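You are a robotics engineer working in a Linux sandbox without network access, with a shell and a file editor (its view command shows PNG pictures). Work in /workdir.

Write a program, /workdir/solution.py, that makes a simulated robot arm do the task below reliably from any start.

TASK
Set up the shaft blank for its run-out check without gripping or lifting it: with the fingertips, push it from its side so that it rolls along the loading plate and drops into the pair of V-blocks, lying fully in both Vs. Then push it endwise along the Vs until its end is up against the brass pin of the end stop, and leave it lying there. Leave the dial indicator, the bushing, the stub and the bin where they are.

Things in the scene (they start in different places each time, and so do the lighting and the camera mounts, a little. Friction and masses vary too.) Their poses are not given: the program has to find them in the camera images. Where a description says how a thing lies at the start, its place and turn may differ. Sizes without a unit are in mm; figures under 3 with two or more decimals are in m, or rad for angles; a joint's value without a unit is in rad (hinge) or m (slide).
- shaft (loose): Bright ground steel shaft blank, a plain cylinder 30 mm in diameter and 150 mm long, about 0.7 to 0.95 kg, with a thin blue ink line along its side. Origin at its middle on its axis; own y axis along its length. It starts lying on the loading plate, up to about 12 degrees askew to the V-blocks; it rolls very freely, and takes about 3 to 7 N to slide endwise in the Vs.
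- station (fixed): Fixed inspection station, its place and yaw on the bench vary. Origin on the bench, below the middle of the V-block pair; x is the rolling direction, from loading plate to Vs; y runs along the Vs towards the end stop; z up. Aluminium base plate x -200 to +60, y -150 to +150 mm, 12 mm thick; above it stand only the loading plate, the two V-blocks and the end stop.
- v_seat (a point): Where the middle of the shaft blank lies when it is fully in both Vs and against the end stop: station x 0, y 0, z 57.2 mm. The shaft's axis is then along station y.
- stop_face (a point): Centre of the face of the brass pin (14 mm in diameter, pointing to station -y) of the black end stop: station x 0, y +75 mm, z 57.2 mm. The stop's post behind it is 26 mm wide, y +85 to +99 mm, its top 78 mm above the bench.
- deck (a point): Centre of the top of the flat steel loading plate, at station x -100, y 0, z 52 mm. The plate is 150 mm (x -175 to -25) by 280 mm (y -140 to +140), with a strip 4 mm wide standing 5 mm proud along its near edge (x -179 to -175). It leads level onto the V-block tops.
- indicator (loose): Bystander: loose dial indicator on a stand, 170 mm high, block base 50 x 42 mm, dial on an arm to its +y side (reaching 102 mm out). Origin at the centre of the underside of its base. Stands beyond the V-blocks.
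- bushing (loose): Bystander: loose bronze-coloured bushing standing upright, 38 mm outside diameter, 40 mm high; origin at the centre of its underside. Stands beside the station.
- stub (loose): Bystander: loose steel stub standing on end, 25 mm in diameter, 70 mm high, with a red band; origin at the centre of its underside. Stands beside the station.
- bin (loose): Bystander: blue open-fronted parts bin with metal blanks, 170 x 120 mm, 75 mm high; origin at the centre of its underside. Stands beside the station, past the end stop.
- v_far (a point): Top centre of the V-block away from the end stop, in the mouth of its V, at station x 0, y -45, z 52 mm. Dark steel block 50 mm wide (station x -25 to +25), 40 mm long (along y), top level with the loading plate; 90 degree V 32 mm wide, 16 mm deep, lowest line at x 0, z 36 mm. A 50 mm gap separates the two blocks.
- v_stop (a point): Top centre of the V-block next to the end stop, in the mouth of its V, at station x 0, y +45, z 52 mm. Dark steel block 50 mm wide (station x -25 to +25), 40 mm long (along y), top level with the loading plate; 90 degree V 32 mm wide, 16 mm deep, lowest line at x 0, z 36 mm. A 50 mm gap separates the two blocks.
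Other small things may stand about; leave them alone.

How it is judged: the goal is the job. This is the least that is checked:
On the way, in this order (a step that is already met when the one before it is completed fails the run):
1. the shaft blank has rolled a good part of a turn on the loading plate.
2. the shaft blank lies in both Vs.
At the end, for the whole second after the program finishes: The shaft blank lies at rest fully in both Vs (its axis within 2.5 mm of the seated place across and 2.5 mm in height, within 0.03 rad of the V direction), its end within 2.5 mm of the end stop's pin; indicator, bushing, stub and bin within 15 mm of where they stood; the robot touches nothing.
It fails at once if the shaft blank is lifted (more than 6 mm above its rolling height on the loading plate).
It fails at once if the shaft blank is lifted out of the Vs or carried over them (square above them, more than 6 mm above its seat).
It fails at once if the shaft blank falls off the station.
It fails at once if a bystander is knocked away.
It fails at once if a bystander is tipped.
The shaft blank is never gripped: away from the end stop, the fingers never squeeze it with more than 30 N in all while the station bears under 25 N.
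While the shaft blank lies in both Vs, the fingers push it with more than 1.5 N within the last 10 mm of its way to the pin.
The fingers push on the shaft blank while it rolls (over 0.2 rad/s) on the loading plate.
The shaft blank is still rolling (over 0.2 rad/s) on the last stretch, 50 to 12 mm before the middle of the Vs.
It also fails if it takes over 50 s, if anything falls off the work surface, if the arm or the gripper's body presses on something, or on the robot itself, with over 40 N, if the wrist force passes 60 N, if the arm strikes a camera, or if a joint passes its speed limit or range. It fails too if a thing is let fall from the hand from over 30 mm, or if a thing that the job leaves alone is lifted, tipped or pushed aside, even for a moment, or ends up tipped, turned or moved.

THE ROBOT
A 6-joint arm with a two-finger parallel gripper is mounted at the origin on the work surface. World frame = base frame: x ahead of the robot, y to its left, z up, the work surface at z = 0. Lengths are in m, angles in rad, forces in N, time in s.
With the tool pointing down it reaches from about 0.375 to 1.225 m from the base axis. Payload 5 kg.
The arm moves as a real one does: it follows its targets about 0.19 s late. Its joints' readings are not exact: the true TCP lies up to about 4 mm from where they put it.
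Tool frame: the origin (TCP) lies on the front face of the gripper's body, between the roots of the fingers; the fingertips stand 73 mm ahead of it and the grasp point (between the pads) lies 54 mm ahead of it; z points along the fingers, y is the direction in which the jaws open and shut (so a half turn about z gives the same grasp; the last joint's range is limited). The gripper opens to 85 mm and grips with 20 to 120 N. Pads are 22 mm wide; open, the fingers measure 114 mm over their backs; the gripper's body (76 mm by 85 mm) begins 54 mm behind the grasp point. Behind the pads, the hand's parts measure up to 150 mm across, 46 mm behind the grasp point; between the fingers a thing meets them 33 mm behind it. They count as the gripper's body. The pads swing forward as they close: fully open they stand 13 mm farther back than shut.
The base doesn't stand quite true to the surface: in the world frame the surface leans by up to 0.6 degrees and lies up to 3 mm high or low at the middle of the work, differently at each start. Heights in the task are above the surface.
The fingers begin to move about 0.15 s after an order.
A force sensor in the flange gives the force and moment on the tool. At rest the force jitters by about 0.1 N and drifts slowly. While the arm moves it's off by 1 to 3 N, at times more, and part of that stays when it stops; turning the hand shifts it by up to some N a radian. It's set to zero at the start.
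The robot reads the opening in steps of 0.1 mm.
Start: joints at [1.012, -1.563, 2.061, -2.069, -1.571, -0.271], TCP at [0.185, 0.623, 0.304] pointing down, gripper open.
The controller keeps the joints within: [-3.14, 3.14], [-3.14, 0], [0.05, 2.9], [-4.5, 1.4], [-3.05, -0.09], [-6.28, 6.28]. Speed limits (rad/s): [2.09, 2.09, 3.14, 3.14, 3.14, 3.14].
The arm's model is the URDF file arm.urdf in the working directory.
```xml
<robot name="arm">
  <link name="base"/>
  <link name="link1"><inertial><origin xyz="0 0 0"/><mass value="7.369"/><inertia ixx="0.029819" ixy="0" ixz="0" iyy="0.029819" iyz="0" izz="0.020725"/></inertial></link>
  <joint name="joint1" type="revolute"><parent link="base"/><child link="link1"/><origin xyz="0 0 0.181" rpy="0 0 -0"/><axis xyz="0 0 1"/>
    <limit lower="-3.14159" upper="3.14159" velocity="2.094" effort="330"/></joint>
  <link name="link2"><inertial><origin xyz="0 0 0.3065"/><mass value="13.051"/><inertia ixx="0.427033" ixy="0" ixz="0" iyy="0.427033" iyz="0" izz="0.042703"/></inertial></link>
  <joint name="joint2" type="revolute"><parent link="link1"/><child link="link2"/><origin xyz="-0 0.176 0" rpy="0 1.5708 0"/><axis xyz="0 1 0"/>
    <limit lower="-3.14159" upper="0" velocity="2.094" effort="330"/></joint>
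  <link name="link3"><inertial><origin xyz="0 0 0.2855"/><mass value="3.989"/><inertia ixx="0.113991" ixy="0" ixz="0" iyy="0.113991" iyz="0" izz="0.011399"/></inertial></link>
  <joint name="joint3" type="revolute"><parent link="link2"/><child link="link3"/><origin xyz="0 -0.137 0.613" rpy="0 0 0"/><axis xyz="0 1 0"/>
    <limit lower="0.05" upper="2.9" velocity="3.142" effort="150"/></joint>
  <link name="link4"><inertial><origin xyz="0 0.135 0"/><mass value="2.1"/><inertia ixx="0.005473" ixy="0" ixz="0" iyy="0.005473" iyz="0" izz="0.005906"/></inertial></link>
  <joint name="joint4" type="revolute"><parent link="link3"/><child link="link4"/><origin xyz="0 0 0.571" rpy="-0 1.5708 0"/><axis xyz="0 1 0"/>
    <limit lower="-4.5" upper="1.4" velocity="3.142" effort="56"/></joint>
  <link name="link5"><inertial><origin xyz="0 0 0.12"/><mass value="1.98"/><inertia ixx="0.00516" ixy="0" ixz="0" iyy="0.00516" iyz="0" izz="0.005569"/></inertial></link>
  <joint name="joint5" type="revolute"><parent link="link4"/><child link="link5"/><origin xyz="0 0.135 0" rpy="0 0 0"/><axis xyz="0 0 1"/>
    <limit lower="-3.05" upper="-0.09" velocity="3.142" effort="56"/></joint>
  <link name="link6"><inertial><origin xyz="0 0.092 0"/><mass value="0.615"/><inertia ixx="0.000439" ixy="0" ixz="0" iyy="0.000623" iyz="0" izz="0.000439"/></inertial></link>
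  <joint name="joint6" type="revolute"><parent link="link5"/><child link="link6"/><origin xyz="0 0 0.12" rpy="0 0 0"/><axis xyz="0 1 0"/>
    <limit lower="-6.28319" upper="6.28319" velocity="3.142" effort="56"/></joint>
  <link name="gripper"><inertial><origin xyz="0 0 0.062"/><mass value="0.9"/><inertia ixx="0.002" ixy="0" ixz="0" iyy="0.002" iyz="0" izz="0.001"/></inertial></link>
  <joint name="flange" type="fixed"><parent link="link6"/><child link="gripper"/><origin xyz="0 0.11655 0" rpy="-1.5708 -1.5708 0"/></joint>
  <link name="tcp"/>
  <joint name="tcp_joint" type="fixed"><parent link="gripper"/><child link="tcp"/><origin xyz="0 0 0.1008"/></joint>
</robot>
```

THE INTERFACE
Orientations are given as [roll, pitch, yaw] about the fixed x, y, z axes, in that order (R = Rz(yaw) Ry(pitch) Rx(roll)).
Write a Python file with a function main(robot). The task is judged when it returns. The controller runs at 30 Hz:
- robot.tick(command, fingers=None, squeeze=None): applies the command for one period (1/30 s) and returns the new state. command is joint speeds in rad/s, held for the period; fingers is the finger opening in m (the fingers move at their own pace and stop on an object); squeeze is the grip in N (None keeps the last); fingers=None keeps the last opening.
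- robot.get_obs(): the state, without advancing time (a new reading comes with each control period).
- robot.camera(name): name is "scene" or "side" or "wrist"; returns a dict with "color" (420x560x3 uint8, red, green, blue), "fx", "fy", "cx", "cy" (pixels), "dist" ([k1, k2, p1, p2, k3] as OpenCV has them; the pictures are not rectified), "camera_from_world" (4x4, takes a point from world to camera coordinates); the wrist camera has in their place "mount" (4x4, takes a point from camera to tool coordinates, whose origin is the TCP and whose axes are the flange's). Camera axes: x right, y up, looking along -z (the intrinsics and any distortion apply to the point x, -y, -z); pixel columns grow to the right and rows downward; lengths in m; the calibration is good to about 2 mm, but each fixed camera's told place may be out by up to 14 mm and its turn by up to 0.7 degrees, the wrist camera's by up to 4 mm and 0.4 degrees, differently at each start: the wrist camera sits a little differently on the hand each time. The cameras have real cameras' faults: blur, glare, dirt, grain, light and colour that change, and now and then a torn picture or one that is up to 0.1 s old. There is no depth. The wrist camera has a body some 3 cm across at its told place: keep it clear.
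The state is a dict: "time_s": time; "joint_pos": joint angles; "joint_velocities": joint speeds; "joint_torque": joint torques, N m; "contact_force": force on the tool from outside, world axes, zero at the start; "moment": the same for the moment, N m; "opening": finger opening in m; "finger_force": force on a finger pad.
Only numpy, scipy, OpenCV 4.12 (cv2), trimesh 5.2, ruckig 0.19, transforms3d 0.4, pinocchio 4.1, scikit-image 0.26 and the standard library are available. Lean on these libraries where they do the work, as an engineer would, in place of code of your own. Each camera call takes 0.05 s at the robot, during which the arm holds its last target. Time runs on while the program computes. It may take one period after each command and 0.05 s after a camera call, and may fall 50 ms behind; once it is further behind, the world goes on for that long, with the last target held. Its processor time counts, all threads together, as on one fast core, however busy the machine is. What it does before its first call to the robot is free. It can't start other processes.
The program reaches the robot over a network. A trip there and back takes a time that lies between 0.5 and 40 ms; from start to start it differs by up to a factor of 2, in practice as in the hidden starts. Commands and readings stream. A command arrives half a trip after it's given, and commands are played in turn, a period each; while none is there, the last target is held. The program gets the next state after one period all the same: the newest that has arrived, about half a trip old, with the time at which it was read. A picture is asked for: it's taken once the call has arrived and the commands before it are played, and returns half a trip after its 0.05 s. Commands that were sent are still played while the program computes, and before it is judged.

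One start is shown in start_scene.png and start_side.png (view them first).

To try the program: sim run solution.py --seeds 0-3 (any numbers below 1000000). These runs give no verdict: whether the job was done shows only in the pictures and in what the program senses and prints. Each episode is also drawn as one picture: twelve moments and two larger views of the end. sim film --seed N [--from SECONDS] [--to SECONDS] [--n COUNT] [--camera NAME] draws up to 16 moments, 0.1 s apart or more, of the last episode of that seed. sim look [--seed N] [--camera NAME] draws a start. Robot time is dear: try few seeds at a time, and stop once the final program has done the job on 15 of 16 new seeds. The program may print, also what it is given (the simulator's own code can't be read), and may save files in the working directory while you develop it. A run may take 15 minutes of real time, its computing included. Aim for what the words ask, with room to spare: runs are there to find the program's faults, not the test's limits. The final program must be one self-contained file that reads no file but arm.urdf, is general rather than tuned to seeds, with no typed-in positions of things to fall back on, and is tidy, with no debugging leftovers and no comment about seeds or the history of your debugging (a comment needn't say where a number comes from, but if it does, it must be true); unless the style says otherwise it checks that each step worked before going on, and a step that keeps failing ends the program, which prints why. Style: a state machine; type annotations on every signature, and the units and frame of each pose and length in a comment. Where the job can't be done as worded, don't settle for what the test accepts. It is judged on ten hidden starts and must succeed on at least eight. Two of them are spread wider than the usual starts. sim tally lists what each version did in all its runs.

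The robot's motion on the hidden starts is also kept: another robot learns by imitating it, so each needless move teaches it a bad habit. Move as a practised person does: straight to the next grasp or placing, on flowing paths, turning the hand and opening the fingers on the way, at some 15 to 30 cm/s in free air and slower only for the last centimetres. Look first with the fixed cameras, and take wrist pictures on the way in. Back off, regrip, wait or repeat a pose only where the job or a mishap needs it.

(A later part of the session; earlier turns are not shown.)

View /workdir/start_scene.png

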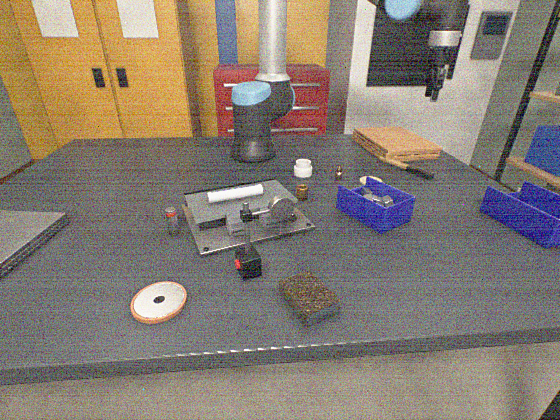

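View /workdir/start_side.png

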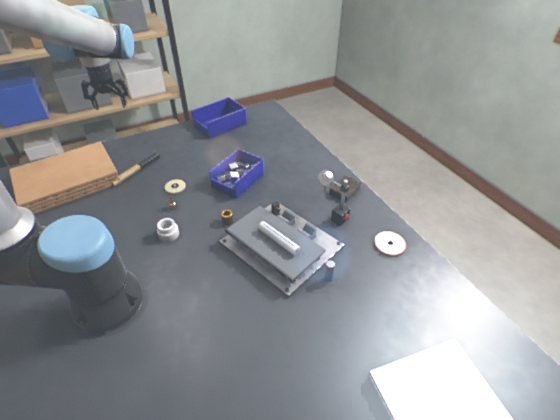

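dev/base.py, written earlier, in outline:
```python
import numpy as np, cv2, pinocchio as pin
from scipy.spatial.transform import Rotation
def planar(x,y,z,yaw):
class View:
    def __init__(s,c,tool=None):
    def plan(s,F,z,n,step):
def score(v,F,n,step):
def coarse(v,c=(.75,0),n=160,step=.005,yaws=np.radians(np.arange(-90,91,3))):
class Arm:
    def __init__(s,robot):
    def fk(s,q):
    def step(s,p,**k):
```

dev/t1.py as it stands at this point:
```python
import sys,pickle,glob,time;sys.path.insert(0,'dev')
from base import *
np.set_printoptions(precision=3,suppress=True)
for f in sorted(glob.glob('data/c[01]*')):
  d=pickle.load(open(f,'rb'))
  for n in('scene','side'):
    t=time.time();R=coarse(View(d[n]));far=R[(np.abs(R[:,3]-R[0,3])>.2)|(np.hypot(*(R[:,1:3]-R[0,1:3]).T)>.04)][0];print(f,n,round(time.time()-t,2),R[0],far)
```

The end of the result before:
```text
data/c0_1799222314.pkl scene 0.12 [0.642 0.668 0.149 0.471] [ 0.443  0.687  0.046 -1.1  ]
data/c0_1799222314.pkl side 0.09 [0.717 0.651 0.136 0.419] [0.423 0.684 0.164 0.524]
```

```bash
cd /workdir; cat > dev/cap1.py <<'E'
import pickle, time, sys
sys.path.insert(0,'/workdir/dev')
from base import *
def main(robot):
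    a=Arm(robot);d={}
    for n in ('scene','side'): d[n]=robot.camera(n)
    R=coarse(View(d['side']))[0];print(R);F=planar(R[1],R[2],0,R[3]);d['F']=F;d['w']=[]
    for x,z,T in((-.08,.29,3.),(-.12,.21,.8)):
        a.move(np.r_[(F@[x,-.02,z,1])[:3],R[3]],T)
        for i in range(10):a.step(a.p)
        c=robot.camera('wrist');d['w'].append((c,a.fk(a.o['joint_pos'])));print(a.o['joint_pos']-a.q,a.o['contact_force'])
    pickle.dump(d,open(f'/workdir/data/c1_{time.time():.0f}_{R[1]*1000:.0f}.pkl','wb'))
E
sim run dev/cap1.py --seeds 2-7; python3 dev/t1.py
python3 -c "
import cv2,numpy as np,pickle,glob
D=[pickle.load(open(f,'rb')) for f in sorted(glob.glob('data/c1*'))]
I=[d['w'][k][0]['color'][...,::-1] for k in (0,1) for d in D]
cv2.imwrite('pics/m.png',np.vstack([np.hstack(I[i:i+3]) for i in (0,3,6,9)]))"
```

View /workdir/pics/m.png

```text
seed 2: ran (6.03 s, 0.06 s of it while the program computed)
  peaks (forces smoothed over 0.04 s; joint_speed as a share of its limit): {'wrist_N': 0.92, 'joint_speed': 0.48}
  printed:
    [ 0.69868827  0.70579157 -0.06241486 -0.41887902]
    [ 9.42987284e-05 -2.19311801e-04  1.19769408e-04  2.92786664e-05
      2.25096645e-05 -2.62844403e-04] [-3.35284276 -1.11431971  0.02031375]
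    [-9.17741293e-05 -1.47457745e-04 -8.00687439e-04  1.13023261e-03
      2.98979899e-05 -1.00846968e-04] [-3.32088522 -1.39138482  0.63348432]
seed 3: ran (6.02 s, 0.05 s of it while the program computed)
  peaks (forces smoothed over 0.04 s; joint_speed as a share of its limit): {'wrist_N': 0.92, 'joint_speed': 0.58}
  printed:
    [ 0.61843139  0.60421138 -0.09576366  0.10471976]
    [ 1.89004843e-04 -1.82772075e-04  1.81964206e-04  3.28867369e-05
     -3.69555704e-05 -7.42238193e-05] [ 0.19140143 -2.28331603 -0.35985589]
    [ 2.70860098e-04 -1.81303642e-04 -7.93861147e-04  1.11216757e-03
     -6.23048640e-05  3.21835602e-04] [ 0.22783052 -1.99879905 -0.07398585]
seed 4: ran (6.03 s, 0.06 s of it while the program computed)
  peaks (forces smoothed over 0.04 s; joint_speed as a share of its limit): {'wrist_N': 0.92, 'joint_speed': 0.45}
  printed:
    [ 0.78478211  0.60886858  0.00263076 -0.41887902]
    [ 1.81920257e-04 -1.05948565e-04  8.39335677e-05  2.33950627e-05
     -8.39227337e-05 -1.64695265e-04] [2.60552767 7.46021679 0.0459656 ]
    [-9.59504196e-05 -2.45584184e-04 -8.24844528e-04  1.10241492e-03
     -2.32402435e-05 -7.42702201e-05] [2.35749382 7.33133791 0.21036707]
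seed 5: ran (6.02 s, 0.05 s of it while the program computed)
  peaks (forces smoothed over 0.04 s; joint_speed as a share of its limit): {'wrist_N': 0.91, 'joint_speed': 0.43}
  printed:
    [ 0.72172129  0.53896576  0.06530352 -0.20943951]
    [ 2.64613699e-04 -6.25461334e-05  5.84740159e-05  1.06064096e-04
      2.50310822e-06 -4.84727785e-06] [ 4.48224608 -2.31913273 -0.58019761]
    [ 6.68181118e-05 -1.64851270e-04 -8.71114691e-04  1.16466302e-03
      2.70267359e-05  7.05373550e-05] [ 5.45598097 -2.53062075  0.32887665]
seed 6: ran (6.04 s, 0.07 s of it while the program computed)
  peaks (forces smoothed over 0.04 s; joint_speed as a share of its limit): {'wrist_N': 0.91, 'joint_speed': 0.59}
  printed:
    [ 0.74608296  0.62596861 -0.12773493 -0.10471976]
    [ 1.83304217e-04 -1.42915206e-04  1.03599301e-04  6.65003807e-05
     -2.56097048e-06 -1.47590249e-04] [ 3.3128796  -6.2252207  -0.04252643]
    [ 2.64625458e-04 -1.68750984e-04 -8.03990286e-04  1.13764505e-03
     -1.50547894e-05  1.87348026e-04] [ 3.02596964 -6.5942509   0.47779217]
seed 7: ran (6.02 s, 0.05 s of it while the program computed)
  peaks (forces smoothed over 0.04 s; joint_speed as a share of its limit): {'wrist_N': 0.92, 'joint_speed': 0.35}
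  printed:
    [ 0.80712157  0.60425669  0.13222666 -0.26179939]
    [ 2.04033236e-04 -6.63566707e-05  3.85586747e-05  8.04855222e-05
     -8.21742201e-06 -8.59090630e-05] [-1.34332178 -4.46204062  0.08154678]
    [-2.19839429e-05 -3.03318968e-04 -7.54942827e-04  1.18605998e-03
     -4.23880464e-05 -4.18607998e-05] [-1.34339729 -4.23276975  0.38908172]
seed 2 drawn, picture: /workdir/pics/film_7_2.png
seed 3 drawn, picture: /workdir/pics/film_7_3.png
seed 4 drawn, picture: /workdir/pics/film_7_4.png
seed 5 drawn, picture: /workdir/pics/film_7_5.png
seed 6 drawn, picture: /workdir/pics/film_7_6.png
seed 7 drawn, picture: /workdir/pics/film_7_7.png
6 run
data/c0_1799222314.pkl scene 0.11 [0.642 0.668 0.149 0.471] [ 0.443  0.687  0.046 -1.1  ]
data/c0_1799222314.pkl side 0.11 [0.717 0.651 0.136 0.419] [0.423 0.684 0.164 0.524]
data/c1_1799222442_539.pkl scene 0.11 [0.526 0.459 0.112 1.414] [ 0.475  0.551  0.048 -0.209]
data/c1_1799222442_539.pkl side 0.1 [ 0.722  0.539  0.065 -0.209] [0.456 0.461 0.133 1.361]
data/c1_1799222442_604.pkl scene 0.1 [ 0.674  0.619 -0.089  0.105] [ 0.486  0.596 -0.162 -1.466]
data/c1_1799222442_604.pkl side 0.1 [ 0.618  0.604 -0.096  0.105] [ 0.435  0.56  -0.19  -1.518]
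data/c1_1799222442_609.pkl scene 0.1 [ 0.513  0.593  0.004 -0.419] [0.435 0.57  0.113 1.152]
data/c1_1799222442_609.pkl side 0.1 [ 0.785  0.609  0.003 -0.419] [0.468 0.591 0.049 1.152]
data/c1_1799222442_706.pkl scene 0.1 [ 0.636  0.699 -0.065 -0.419] [0.414 0.694 0.022 1.204]
data/c1_1799222442_706.pkl side 0.1 [ 0.699  0.706 -0.062 -0.419] [0.466 0.644 0.02  1.152]
data/c1_1799222449_604.pkl scene 0.1 [ 0.724  0.593  0.13  -0.262] [0.472 0.538 0.183 1.361]
data/c1_1799222449_604.pkl side 0.1 [ 0.807  0.604  0.132 -0.262] [0.572 0.53  0.183 1.309]
data/c1_1799222449_626.pkl scene 0.1 [ 0.624  0.614 -0.147 -0.105] [ 0.467  0.866 -0.081  1.518]
data/c1_1799222449_626.pkl side 0.11 [ 0.746  0.626 -0.128 -0.105] [ 0.509  0.544 -0.089  1.414]
```

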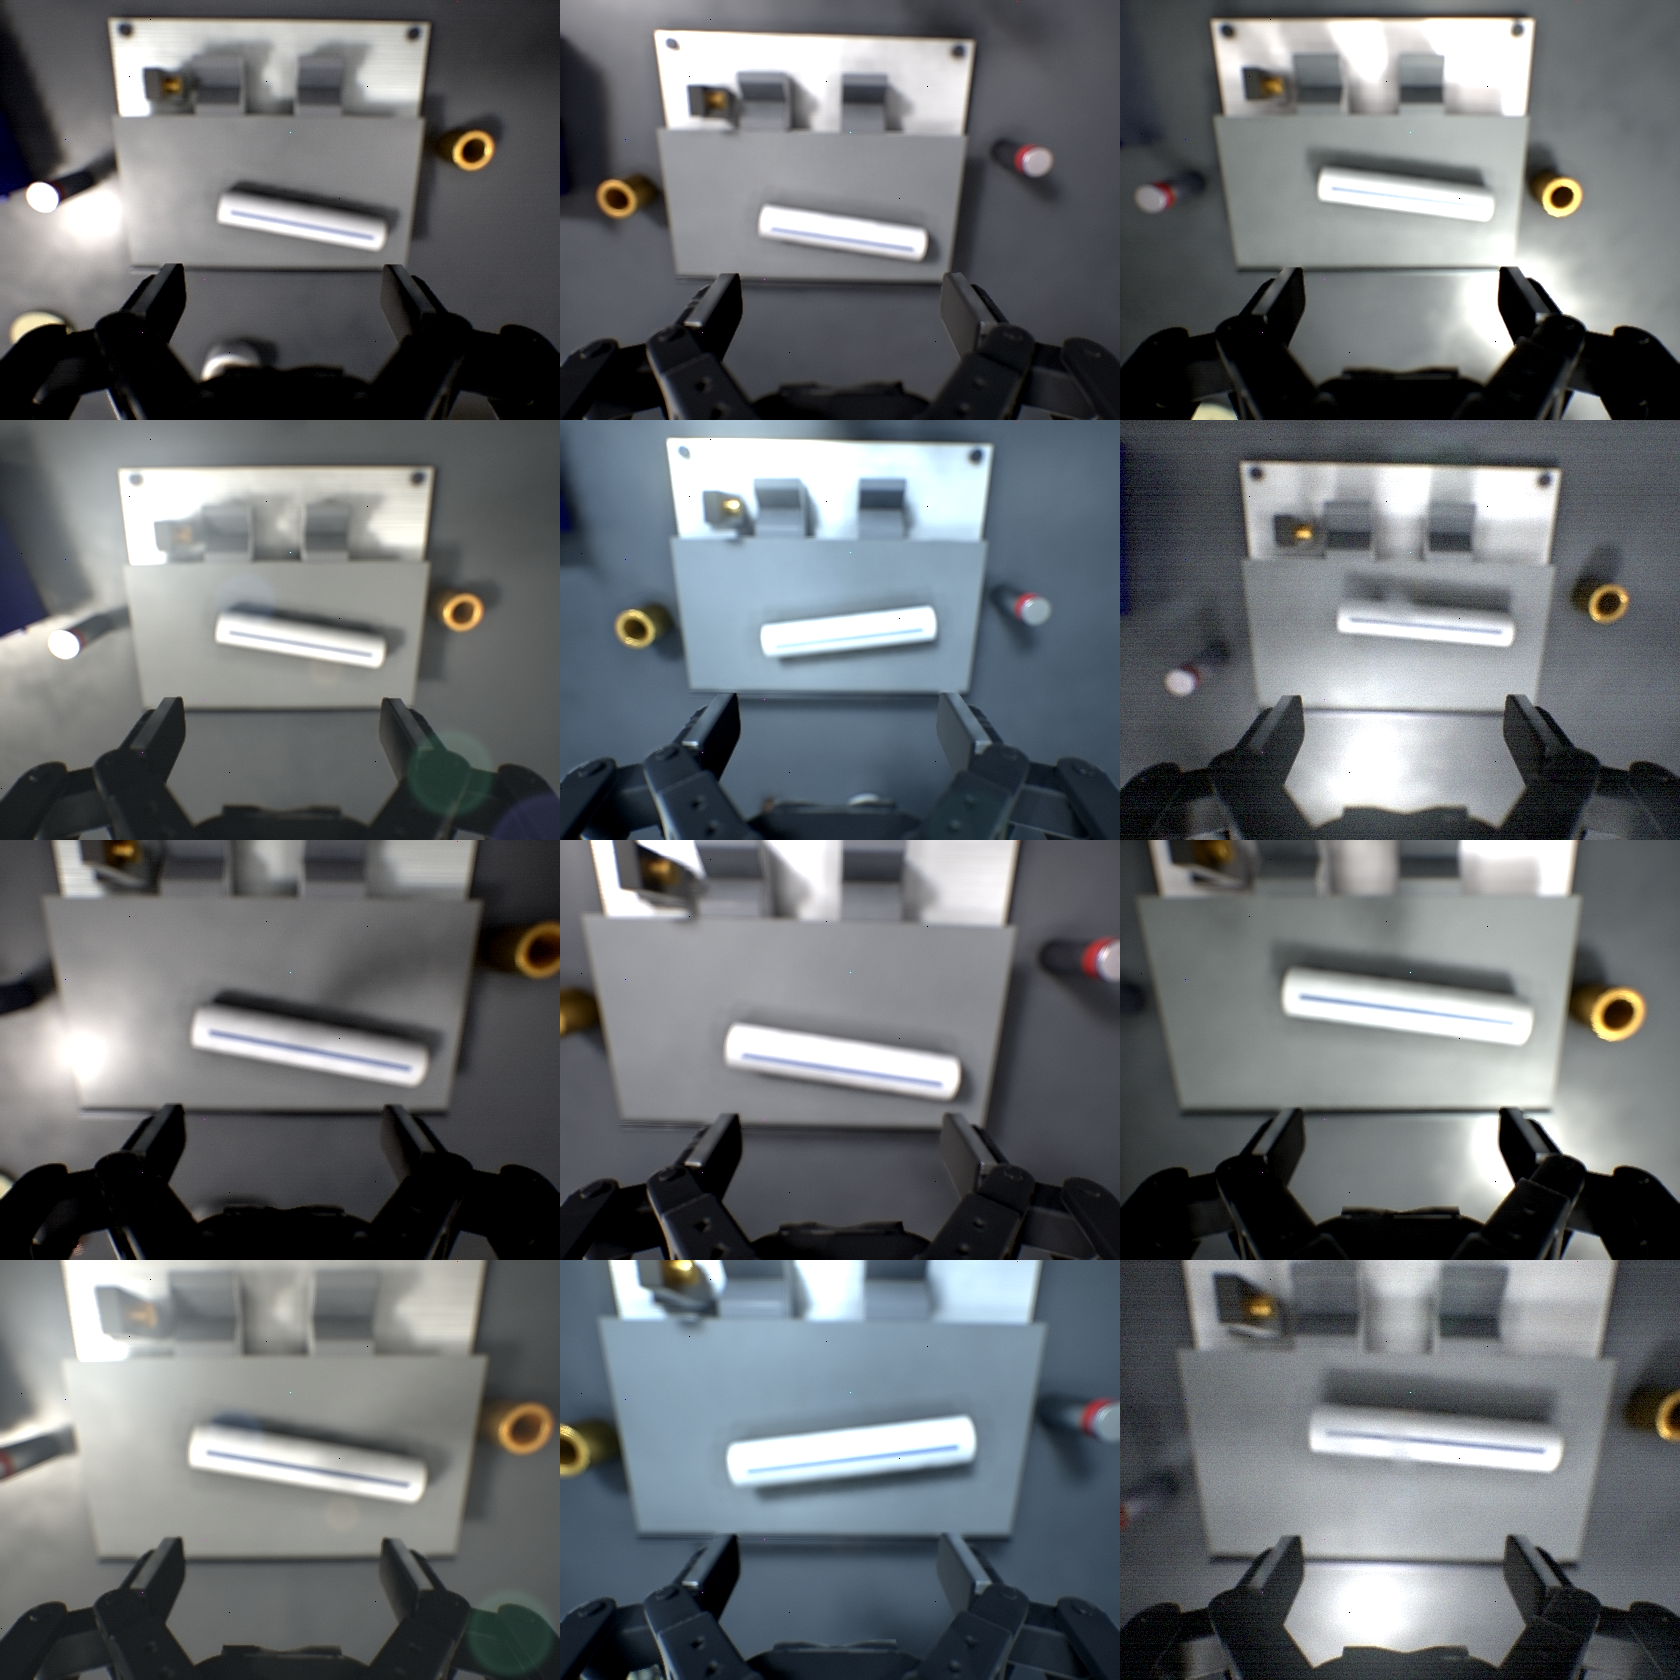

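```bash
cd /workdir; cat > dev/fit.py <<'E'
from base import *
from scipy.optimize import least_squares
SEG=np.array([
 [(60,-145,12),(60,145,12)],[(-10,150,12),(55,150,12)],[(-10,-150,12),(55,-150,12)],
 [(-25,-135,52),(-25,-70,52)],[(-25,-20,52),(-25,20,52)],[(-25,105,52),(-25,135,52)],
 [(-170,140,52),(-30,140,52)],[(-170,-140,52),(-30,-140,52)],
 [(-179,-90,57),(-179,90,57)],
 [(25,-62,52),(25,-28,52)],[(25,28,52),(25,62,52)],
 [(-22,-65,52),(22,-65,52)]][:-1])/1000
def pieces(SEG,L=.016):
    o=[];ids=[]
    for k,(a,b) in enumerate(SEG):
        n=max(1,round(np.linalg.norm(b-a)/L));p=np.linspace(a,b,n+1);o+=list(zip(p[:-1],p[1:]));ids+=[k]*n
    return np.array(o),np.array(ids)
PC,IDS=pieces(SEG)
def project(v,F,P):
    M=v.P@F;h=P@M[:,:3].T+M[:,3];return h[...,:2]/h[...,2:]
def edges(v,F,PC,R,im):
    uv=project(v,F,PC);t=uv[:,1]-uv[:,0];n=np.c_[-t[:,1],t[:,0]]/np.linalg.norm(t,axis=1)[:,None];c=uv.mean(1)
    s=np.arange(-R-3,R+3.1,.5);a=np.linspace(-.5,.5,11)
    G=(c[:,None,None]+a[None,:,None,None]*t[:,None,None]+s[None,None,:,None]*n[:,None,None]).astype('f4')
    pr=cv2.remap(im,G.reshape(len(c),-1,2),None,cv2.INTER_LINEAR,borderMode=cv2.BORDER_REPLICATE).reshape(G.shape[:3]).mean(1)
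    from scipy.ndimage import gaussian_filter1d
    g=gaussian_filter1d(pr,2,order=1,axis=1);A=np.abs(g)
    pk=(A[:,1:-1]>A[:,:-2])&(A[:,1:-1]>=A[:,2:])&(np.abs(s[1:-1])<=R)
    W=A[:,1:-1]*pk*np.exp(-.5*(s[1:-1]/R)**2);k=W.argmax(1)+1;i=np.arange(len(c))
    off=s[k]+.25*(A[i,k-1]-A[i,k+1])/(A[i,k-1]-2*A[i,k]+A[i,k+1]-1e-9)
    ok=(W.max(1)>0)&(c>8).all(1)&(c<[552,412]).all(1)
    return c+off[:,None]*n,n,g[i,k],ok
def delta(x):
    T=np.eye(4);T[:3,:3]=cv2.Rodrigues(x[3:6])[0];T[:3,3]=x[:3];return T
def refine(v,F0,gam=2.2):
    im=(cv2.cvtColor(v.color,cv2.COLOR_RGB2GRAY).astype('f4')/255)**gam
    x=np.zeros(6)
    for R in(7,4,3):
        p,n,g,ok=edges(v,F0@delta(x),PC,R,im)
        res=lambda x:((project(v,F0@delta(x),PC.mean(1))-p)*n).sum(1)
        x=least_squares(lambda x:np.r_[res(x)[ok]/.7,x[2]/.01,x[3:5]/.006],x,loss='soft_l1' if R>5 else 'cauchy',x_scale=.003,max_nfev=8).x
    return F0@delta(x),x,res(x),ok,p,g
def near(v,F):
    best=[]
    for y in np.radians(np.arange(-6,6.1,1.5)):
        G=F@planar(0,0,0,y);n=41;step=.002;S=np.zeros((n,n),'f4');m=int(.21/step)
        E={}
        for z in(.012,.052):
            im=v.plan(G,z,n+2*m,step);gx=cv2.Sobel(im,-1,1,0);gy=cv2.Sobel(im,-1,0,1);nr=np.sqrt(gx*gx+gy*gy+.15**2)
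            E[z]=(np.abs(cv2.blur(gx/nr,(3,9))),np.abs(cv2.blur(gy/nr,(9,3))))
        for a,b in PC:
            c=(a+b)/2;e=E[.012 if c[2]<.03 else .052][int(abs(a[0]-b[0])>1e-6)];i=m+round(c[1]/step);j=m+round(c[0]/step);S+=e[i:i+n,j:j+n]
        i,j=np.unravel_index(S.argmax(),S.shape);best.append((S.max()/len(PC),G@planar((j-20)*step,(i-20)*step,0,0)))
    return max(best,key=lambda b:b[0])
def shaft(v,F):
    best=[];step=.0015;n=241
    for y in np.radians(np.arange(-24,24.1,1.5)):
        G=F@planar(-.08,0,0,y);im=v.plan(G,.067,n,step)
        gx=cv2.Sobel(im,-1,1,0);gy=cv2.Sobel(im,-1,0,1);nr=np.sqrt(gx*gx+gy*gy+.3**2)
        ex=cv2.blur(gx/nr,(3,95));ey=cv2.blur(gy/nr,(15,3))
        S=np.roll(ex,10,1)-np.roll(ex,-10,1)+.5*(np.roll(ey,52,0)-np.roll(ey,-52,0))
        S[:60]=S[-60:]=0;S[:,:55]=S[:,-55:]=0
        i,j=np.unravel_index(S.argmax(),S.shape);p=planar(-.08,0,0,y)@[(j-120)*step,(i-120)*step,0,1];best.append((S.max()/3,p[0],p[1],y))
    return np.array(max(best))
E
cat > dev/t2.py <<'E'
import sys,pickle,glob,time;sys.path.insert(0,'dev')
from fit import *
np.set_printoptions(precision=2,suppress=True,linewidth=170)
O=[]
for f in sorted(glob.glob('data/c1*')):
  d=pickle.load(open(f,'rb'));print(d['w'][0][0]['mount'][:3,3]*1000,d['w'][0][0]['mount'][:3,2],d['w'][0][0]['fx'])
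  for k in(0,1):
    t=time.time();v=View(*d['w'][k])
    if k==0:s,F0=near(v,d['F'])
    for gam in(1,2.2):
      F,x,r,ok,p,g=refine(v,F0,gam);print(k,gam,round(s,2),(np.linalg.inv(d['F'])@F)[:3,3]*1000,np.degrees(x[3:]),np.array([np.median(r[(IDS==i)&ok]) if ((IDS==i)&ok).any() else 9 for i in range(len(SEG))]))
    sh=shaft(v,F);print('   shaft',sh*[1,1e3,1e3,57.3],time.time()-t)
    im=cv2.resize(v.color,None,fx=1.5,fy=1.5)[...,::-1].copy()
    for a,b in project(v,F,SEG):cv2.line(im,tuple(((a+.17)*1.5).round().astype(int)),tuple(((b+.17)*1.5).round().astype(int)),(0,0,255))
    if k==0:O.append(im[:480,100:740])
cv2.imwrite('pics/m.png',np.vstack([np.hstack(O[i:i+3]) for i in (0,3)]))
E
python3 dev/t2.py
```

View /workdir/pics/m.png

```text
[ 77.9   -0.2  -70.16] [ 0.3   0.   -0.95] 341.15375
0 1 0.79 [17.1  -8.89 -3.73] [2.95 0.16 0.03] [ 0.8   0.07 -0.07  0.04  1.55 -0.34  0.41 -0.43 -0.86  9.   -0.34]
0 2.2 0.79 [18.69 -8.16 -7.12] [ 2.7   1.93 -0.19] [ 1.18  0.46 -0.42 -1.2   9.    0.09  0.    0.   -0.11 -1.79  1.02]
   shaft [   0.95 -129.07  -31.71   -9.  ] 0.11269044876098633
1 1 0.79 [18.07 -8.2  -4.23] [0.73 0.35 0.46] [ 9.    1.45 -0.86  0.43 -1.27 -1.61 -0.14  0.25  0.06  9.    9.  ]
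1 2.2 0.79 [19.6  -6.56 -3.97] [1.24 0.91 0.65] [ 9.    9.   -0.01  0.05  0.28 -0.02 -1.53 -0.12 -0.09  9.    9.  ]
   shaft [   0.93 -128.95  -33.64  -10.5 ] 0.06940388679504395
[ 77.9   -0.2  -70.15] [ 0.3   0.   -0.95] 341.15375
0 1 0.83 [-2.49  6.98 -1.71] [ 1.1  -1.01  0.03] [-0.   -0.32 -0.04  0.35 -0.61  0.58  0.24  0.06 -0.46  0.45  0.94]
0 2.2 0.83 [-3.03  7.09 -4.63] [ 1.88 -0.52 -0.16] [ 0.17  0.13 -0.08 -0.17 -0.39  0.38 -0.11  0.06  0.09 -0.69  0.29]
   shaft [   0.93 -116.51  -29.15   -9.  ] 0.07935166358947754
1 1 0.83 [-3.13  7.38 -1.6 ] [ 0.19 -0.89  0.2 ] [ 9.    0.22 -0.12  0.26 -0.65 -1.17 -0.01 -0.05 -2.24  9.    9.  ]
1 2.2 0.83 [-2.76  7.22 -3.49] [ 0.65 -0.95  0.32] [ 9.    0.7   0.11  0.17  0.02  0.43  0.05 -0.1  -0.97  9.    9.  ]
   shaft [   0.84 -116.51  -29.15   -9.  ] 0.05942893028259277
[ 77.9   -0.2  -70.15] [ 0.3   0.   -0.95] 341.15375
0 1 0.86 [20.42  8.33 -1.36] [0.01 0.22 0.07] [ 9.   -0.05 -0.16 -0.6   9.   -0.18 -0.06  0.26  0.1   0.1  -0.04]
0 2.2 0.86 [20.44  8.49 -3.1 ] [-0.22  0.41  0.02] [ 9.   -0.29 -0.2  -0.61  9.   -1.42 -0.07  0.36  0.15 -0.13 -0.21]
   shaft [   0.85 -103.84  -31.66   -7.5 ] 0.07492518424987793
1 1 0.86 [19.78  7.64 -2.17] [ 0.05  0.43 -0.16] [ 9.    1.64 -0.76 -0.16 -1.92 -0.74 -0.17  0.2   0.34  9.    9.  ]
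1 2.2 0.86 [19.94  7.97 -3.57] [0.26 0.3  0.08] [ 9.   -0.72  0.42  0.27 -2.28 -2.06  0.05  0.03 -0.05  9.    9.  ]
   shaft [   0.8  -103.44  -28.69   -7.5 ] 0.05834150314331055
[ 77.9   -0.2  -70.16] [ 0.3   0.   -0.95] 341.15375
0 1 0.85 [-12.96 -13.63  -3.48] [ 0.46 -0.22  0.44] [ 0.26  0.84 -0.36 -0.22 -0.95  0.99  0.23 -0.3  -0.61 -3.14  1.52]
0 2.2 0.85 [-13.84 -13.38  -5.03] [ 0.92 -0.06  0.42] [ 0.35  0.83 -0.07 -0.54 -1.03  0.25  0.06 -0.16 -0.31  2.26 -0.01]
   shaft [  0.92 -94.7  -21.68 -10.5 ] 0.08422160148620605
1 1 0.85 [-12.96 -14.24  -3.53] [ 0.53 -0.69  0.51] [ 9.    1.03  0.16  1.05  0.06 -0.02  1.05 -0.33 -0.22  9.    9.  ]
1 2.2 0.85 [-13.57 -13.75  -4.89] [ 0.38 -0.09  0.56] [ 9.    1.49  0.28  1.37  0.59 -0.27  0.08 -0.16 -0.22  9.    9.  ]
   shaft [  0.84 -94.97 -23.16 -10.5 ] 0.06906342506408691
[ 77.9   -0.2  -70.16] [ 0.3   0.   -0.95] 341.15375
0 1 0.82 [ 8.44 -8.25  2.8 ] [ 1.61 -0.76  0.8 ] [-0.26 -1.21  0.38 -0.06  0.95  0.77 -0.09  0.1   0.76  0.48  2.21]
0 2.2 0.82 [ 8.02 -8.47  0.09] [ 2.33 -0.17  0.64] [-0.45 -0.33 -0.11 -0.88  0.83  0.83  0.01  0.34  0.8  -0.42  2.05]
   shaft [   0.87 -105.2   -15.42    7.5 ] 0.08508801460266113
1 1 0.82 [ 7.34 -7.53  0.72] [0.02 0.05 0.93] [ 9.    0.98 -0.    0.1   0.6   0.48  0.25 -0.08 -0.15  9.    9.  ]
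1 2.2 0.82 [ 7.67 -8.1  -0.62] [1.   0.05 1.13] [ 9.   -0.27  0.13 -0.06 -0.01 -0.13 -0.01 -0.04  0.29  9.    9.  ]
   shaft [   0.8  -106.3   -18.59    7.5 ] 0.06381916999816895
[ 77.9   -0.2  -70.15] [ 0.3   0.   -0.95] 341.15375
0 1 0.88 [-11.62 -16.77   3.41] [0.33 0.33 0.35] [-0.06 -0.2   0.15 -0.14 -0.21  0.82  0.06  0.    2.03 -0.79  0.73]
0 2.2 0.88 [-12.83 -16.77   0.54] [0.25 1.29 0.31] [ 0.16  0.09 -0.1  -0.19 -0.07  0.6  -0.07  0.01 -2.01 -1.86 -0.28]
   shaft [  0.88 -77.51 -25.77  -4.5 ] 0.0748741626739502
1 1 0.88 [ -8.3  -17.34   3.63] [-0.01 -0.28  0.18] [ 9.    0.26  0.21  1.    3.02  0.78  0.06 -0.25 -0.33  9.    9.  ]
1 2.2 0.88 [-10.22 -17.58   1.58] [-0.37  0.27  0.07] [ 9.   -0.25  2.3   0.47  0.29  0.43  0.58 -0.46 -0.86  9.    9.  ]
   shaft [  0.81 -79.01 -25.66  -4.5 ] 0.059365034103393555
```

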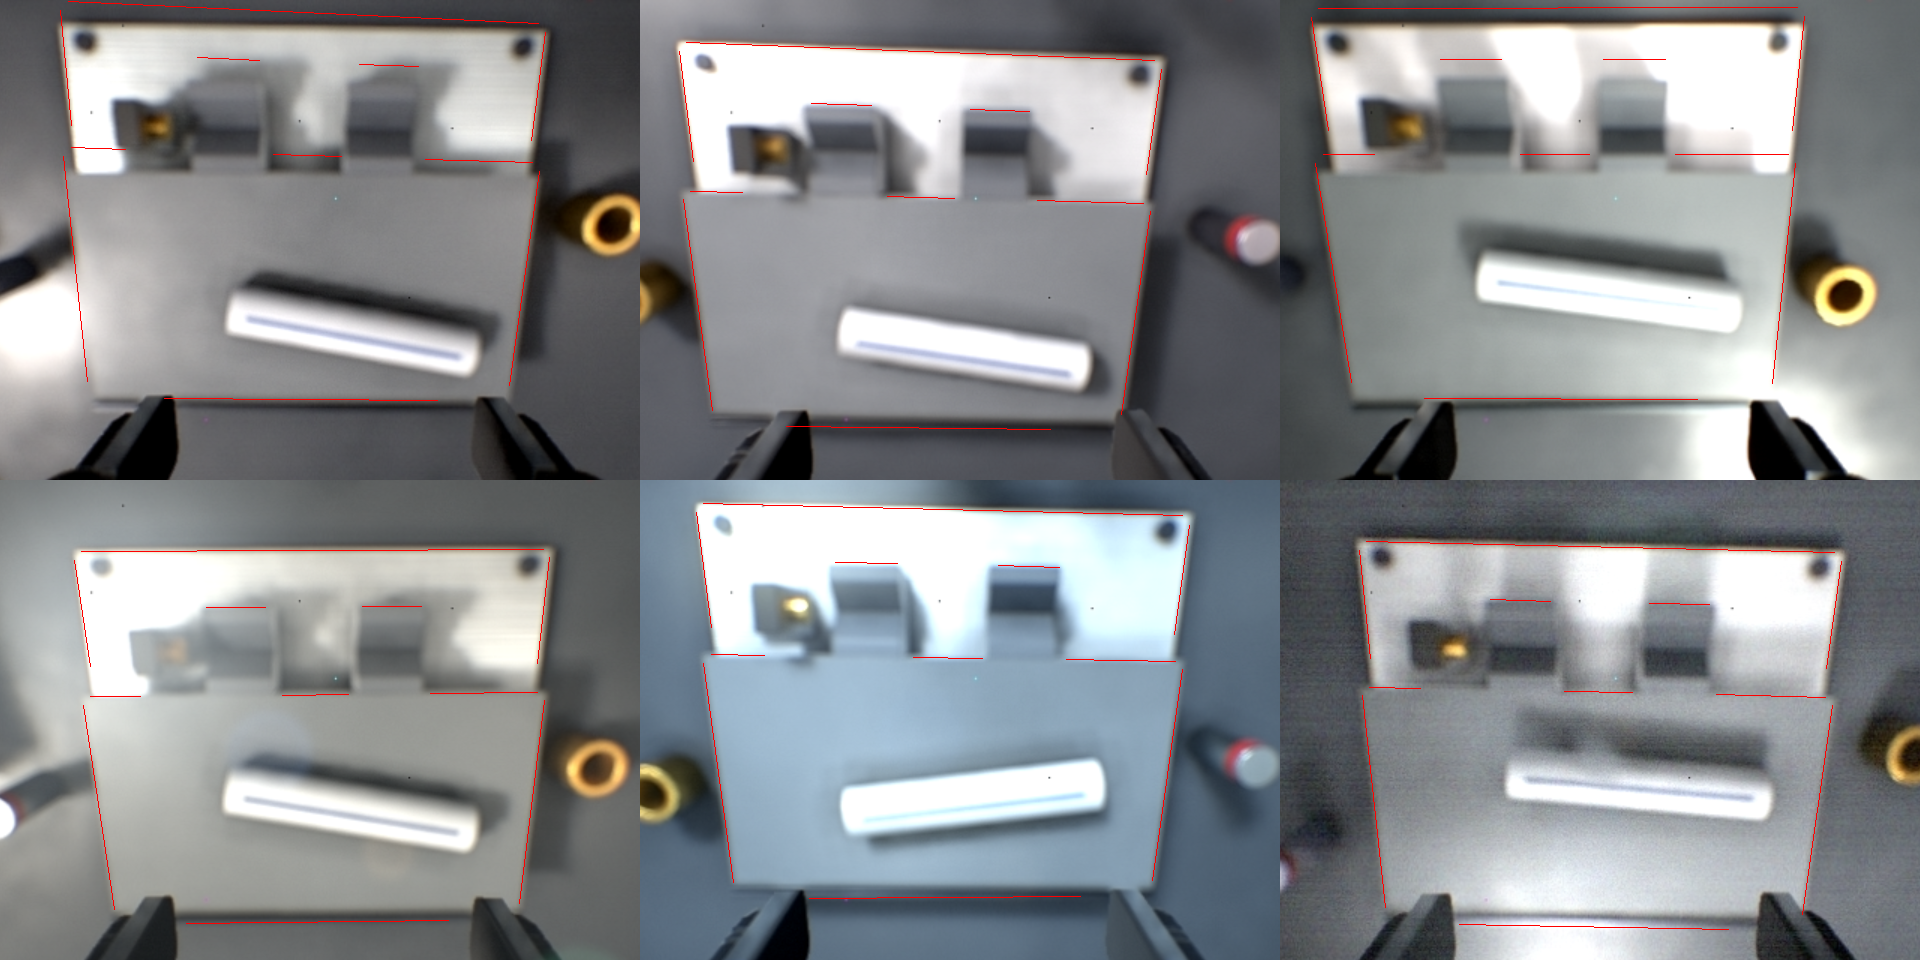

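```bash
cd /workdir; cat > dev/t3.py <<'E'
import sys,pickle,glob,time;sys.path.insert(0,'dev')
from fit import *
import matplotlib
E
python3 -c "import matplotlib" ; python3 -c "
import cv2,numpy as np,pickle,glob
D=[pickle.load(open(f,'rb')) for f in sorted(glob.glob('data/c1*'))]
np.set_printoptions(linewidth=200)
for d in D:
  g=cv2.cvtColor(d['w'][1][0]['color'],cv2.COLOR_RGB2GRAY);p=g[250:320,270:290].mean(1);k=np.argmin(np.diff(p));print(p[max(k-8,0):k+16].round())
for d in D:
  g=cv2.cvtColor(d['w'][1][0]['color'],cv2.COLOR_RGB2GRAY);p=g[40:120,470:480].mean(1);k=np.argmin(np.diff(p));print(p[max(k-10,0):k+12].round())
I=[cv2.resize(d['w'][1][0]['color'][...,::-1],None,fx=1.7,fy=1.7,interpolation=cv2.INTER_CUBIC) for d in D]
cv2.imwrite('pics/m.png',np.vstack([np.hstack(I[1:3]),np.hstack(I[4:6])]))"; 
```

View /workdir/pics/m.png

View /workdir/pics/film_7_3.png

```text
[124. 123. 121. 119. 112. 105.  94.  80.  67.  52.  41.  29.  24.  22.  32.  41.  49.  57.  63.  67.  70.  74.  75.  76.]
[131. 131. 130. 128. 125. 122. 114. 104.  94.  78.  67.  55.  47.  44.  41.  45.  48.  51.  54.  53.  53.  54.  56.  58.]
[179. 180. 179. 175. 166. 156. 142. 122. 104.  79.  55.  53.  52.  70.  92.  99. 115. 124. 126. 130. 128. 128. 126. 125.]
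[148. 148. 147. 145. 143. 137. 131. 122. 110.  97.  85.  76.  65.  60.  58.  62.  70.  76.  83.  88.  92.  95.  98.  98.]
[149. 150. 148. 146. 143. 139. 133. 122. 112.  98.  87.  78.  71.  72.  67.  68.  72.  73.  72.  66.  63.  61.  58.  57.]
[203. 202. 201. 193. 186. 172. 159. 142. 131. 112.  98. 122. 145. 170. 202. 220. 236. 243. 249. 246. 247. 242. 241. 238.]
[71. 69. 68. 68. 66. 64. 63. 60. 59. 57. 58. 53. 54. 52. 48. 49. 47. 45. 44. 43. 41. 42.]
[93. 92. 91. 91. 90. 88. 88. 86. 84. 83. 81. 79. 77. 76. 74. 73. 71. 70. 70. 69. 68. 67.]
[104. 104. 102. 102. 101. 100.  98.  95.  93.  91.  89.  86.  83.  80.  78.  77.  74.  73.  70.  69.  67.]
[128. 127. 126. 124. 122. 121. 121. 118. 114. 111. 110. 106. 102.  99.  97.  93.  89.  86.  83.  81.  78.  77.]
[131. 129. 126. 124. 122. 119. 117. 113. 113. 110. 109. 107. 106. 105. 103. 101. 100.  99.]
[168. 166. 164. 163. 162. 164. 158. 159. 157. 154. 153. 144. 143. 137. 136. 134. 136. 134. 133. 134. 136. 134.]
Traceback (most recent call last):
  File "<string>", line 1, in <module>
    import matplotlib
ModuleNotFoundError: No module named 'matplotlib'
```

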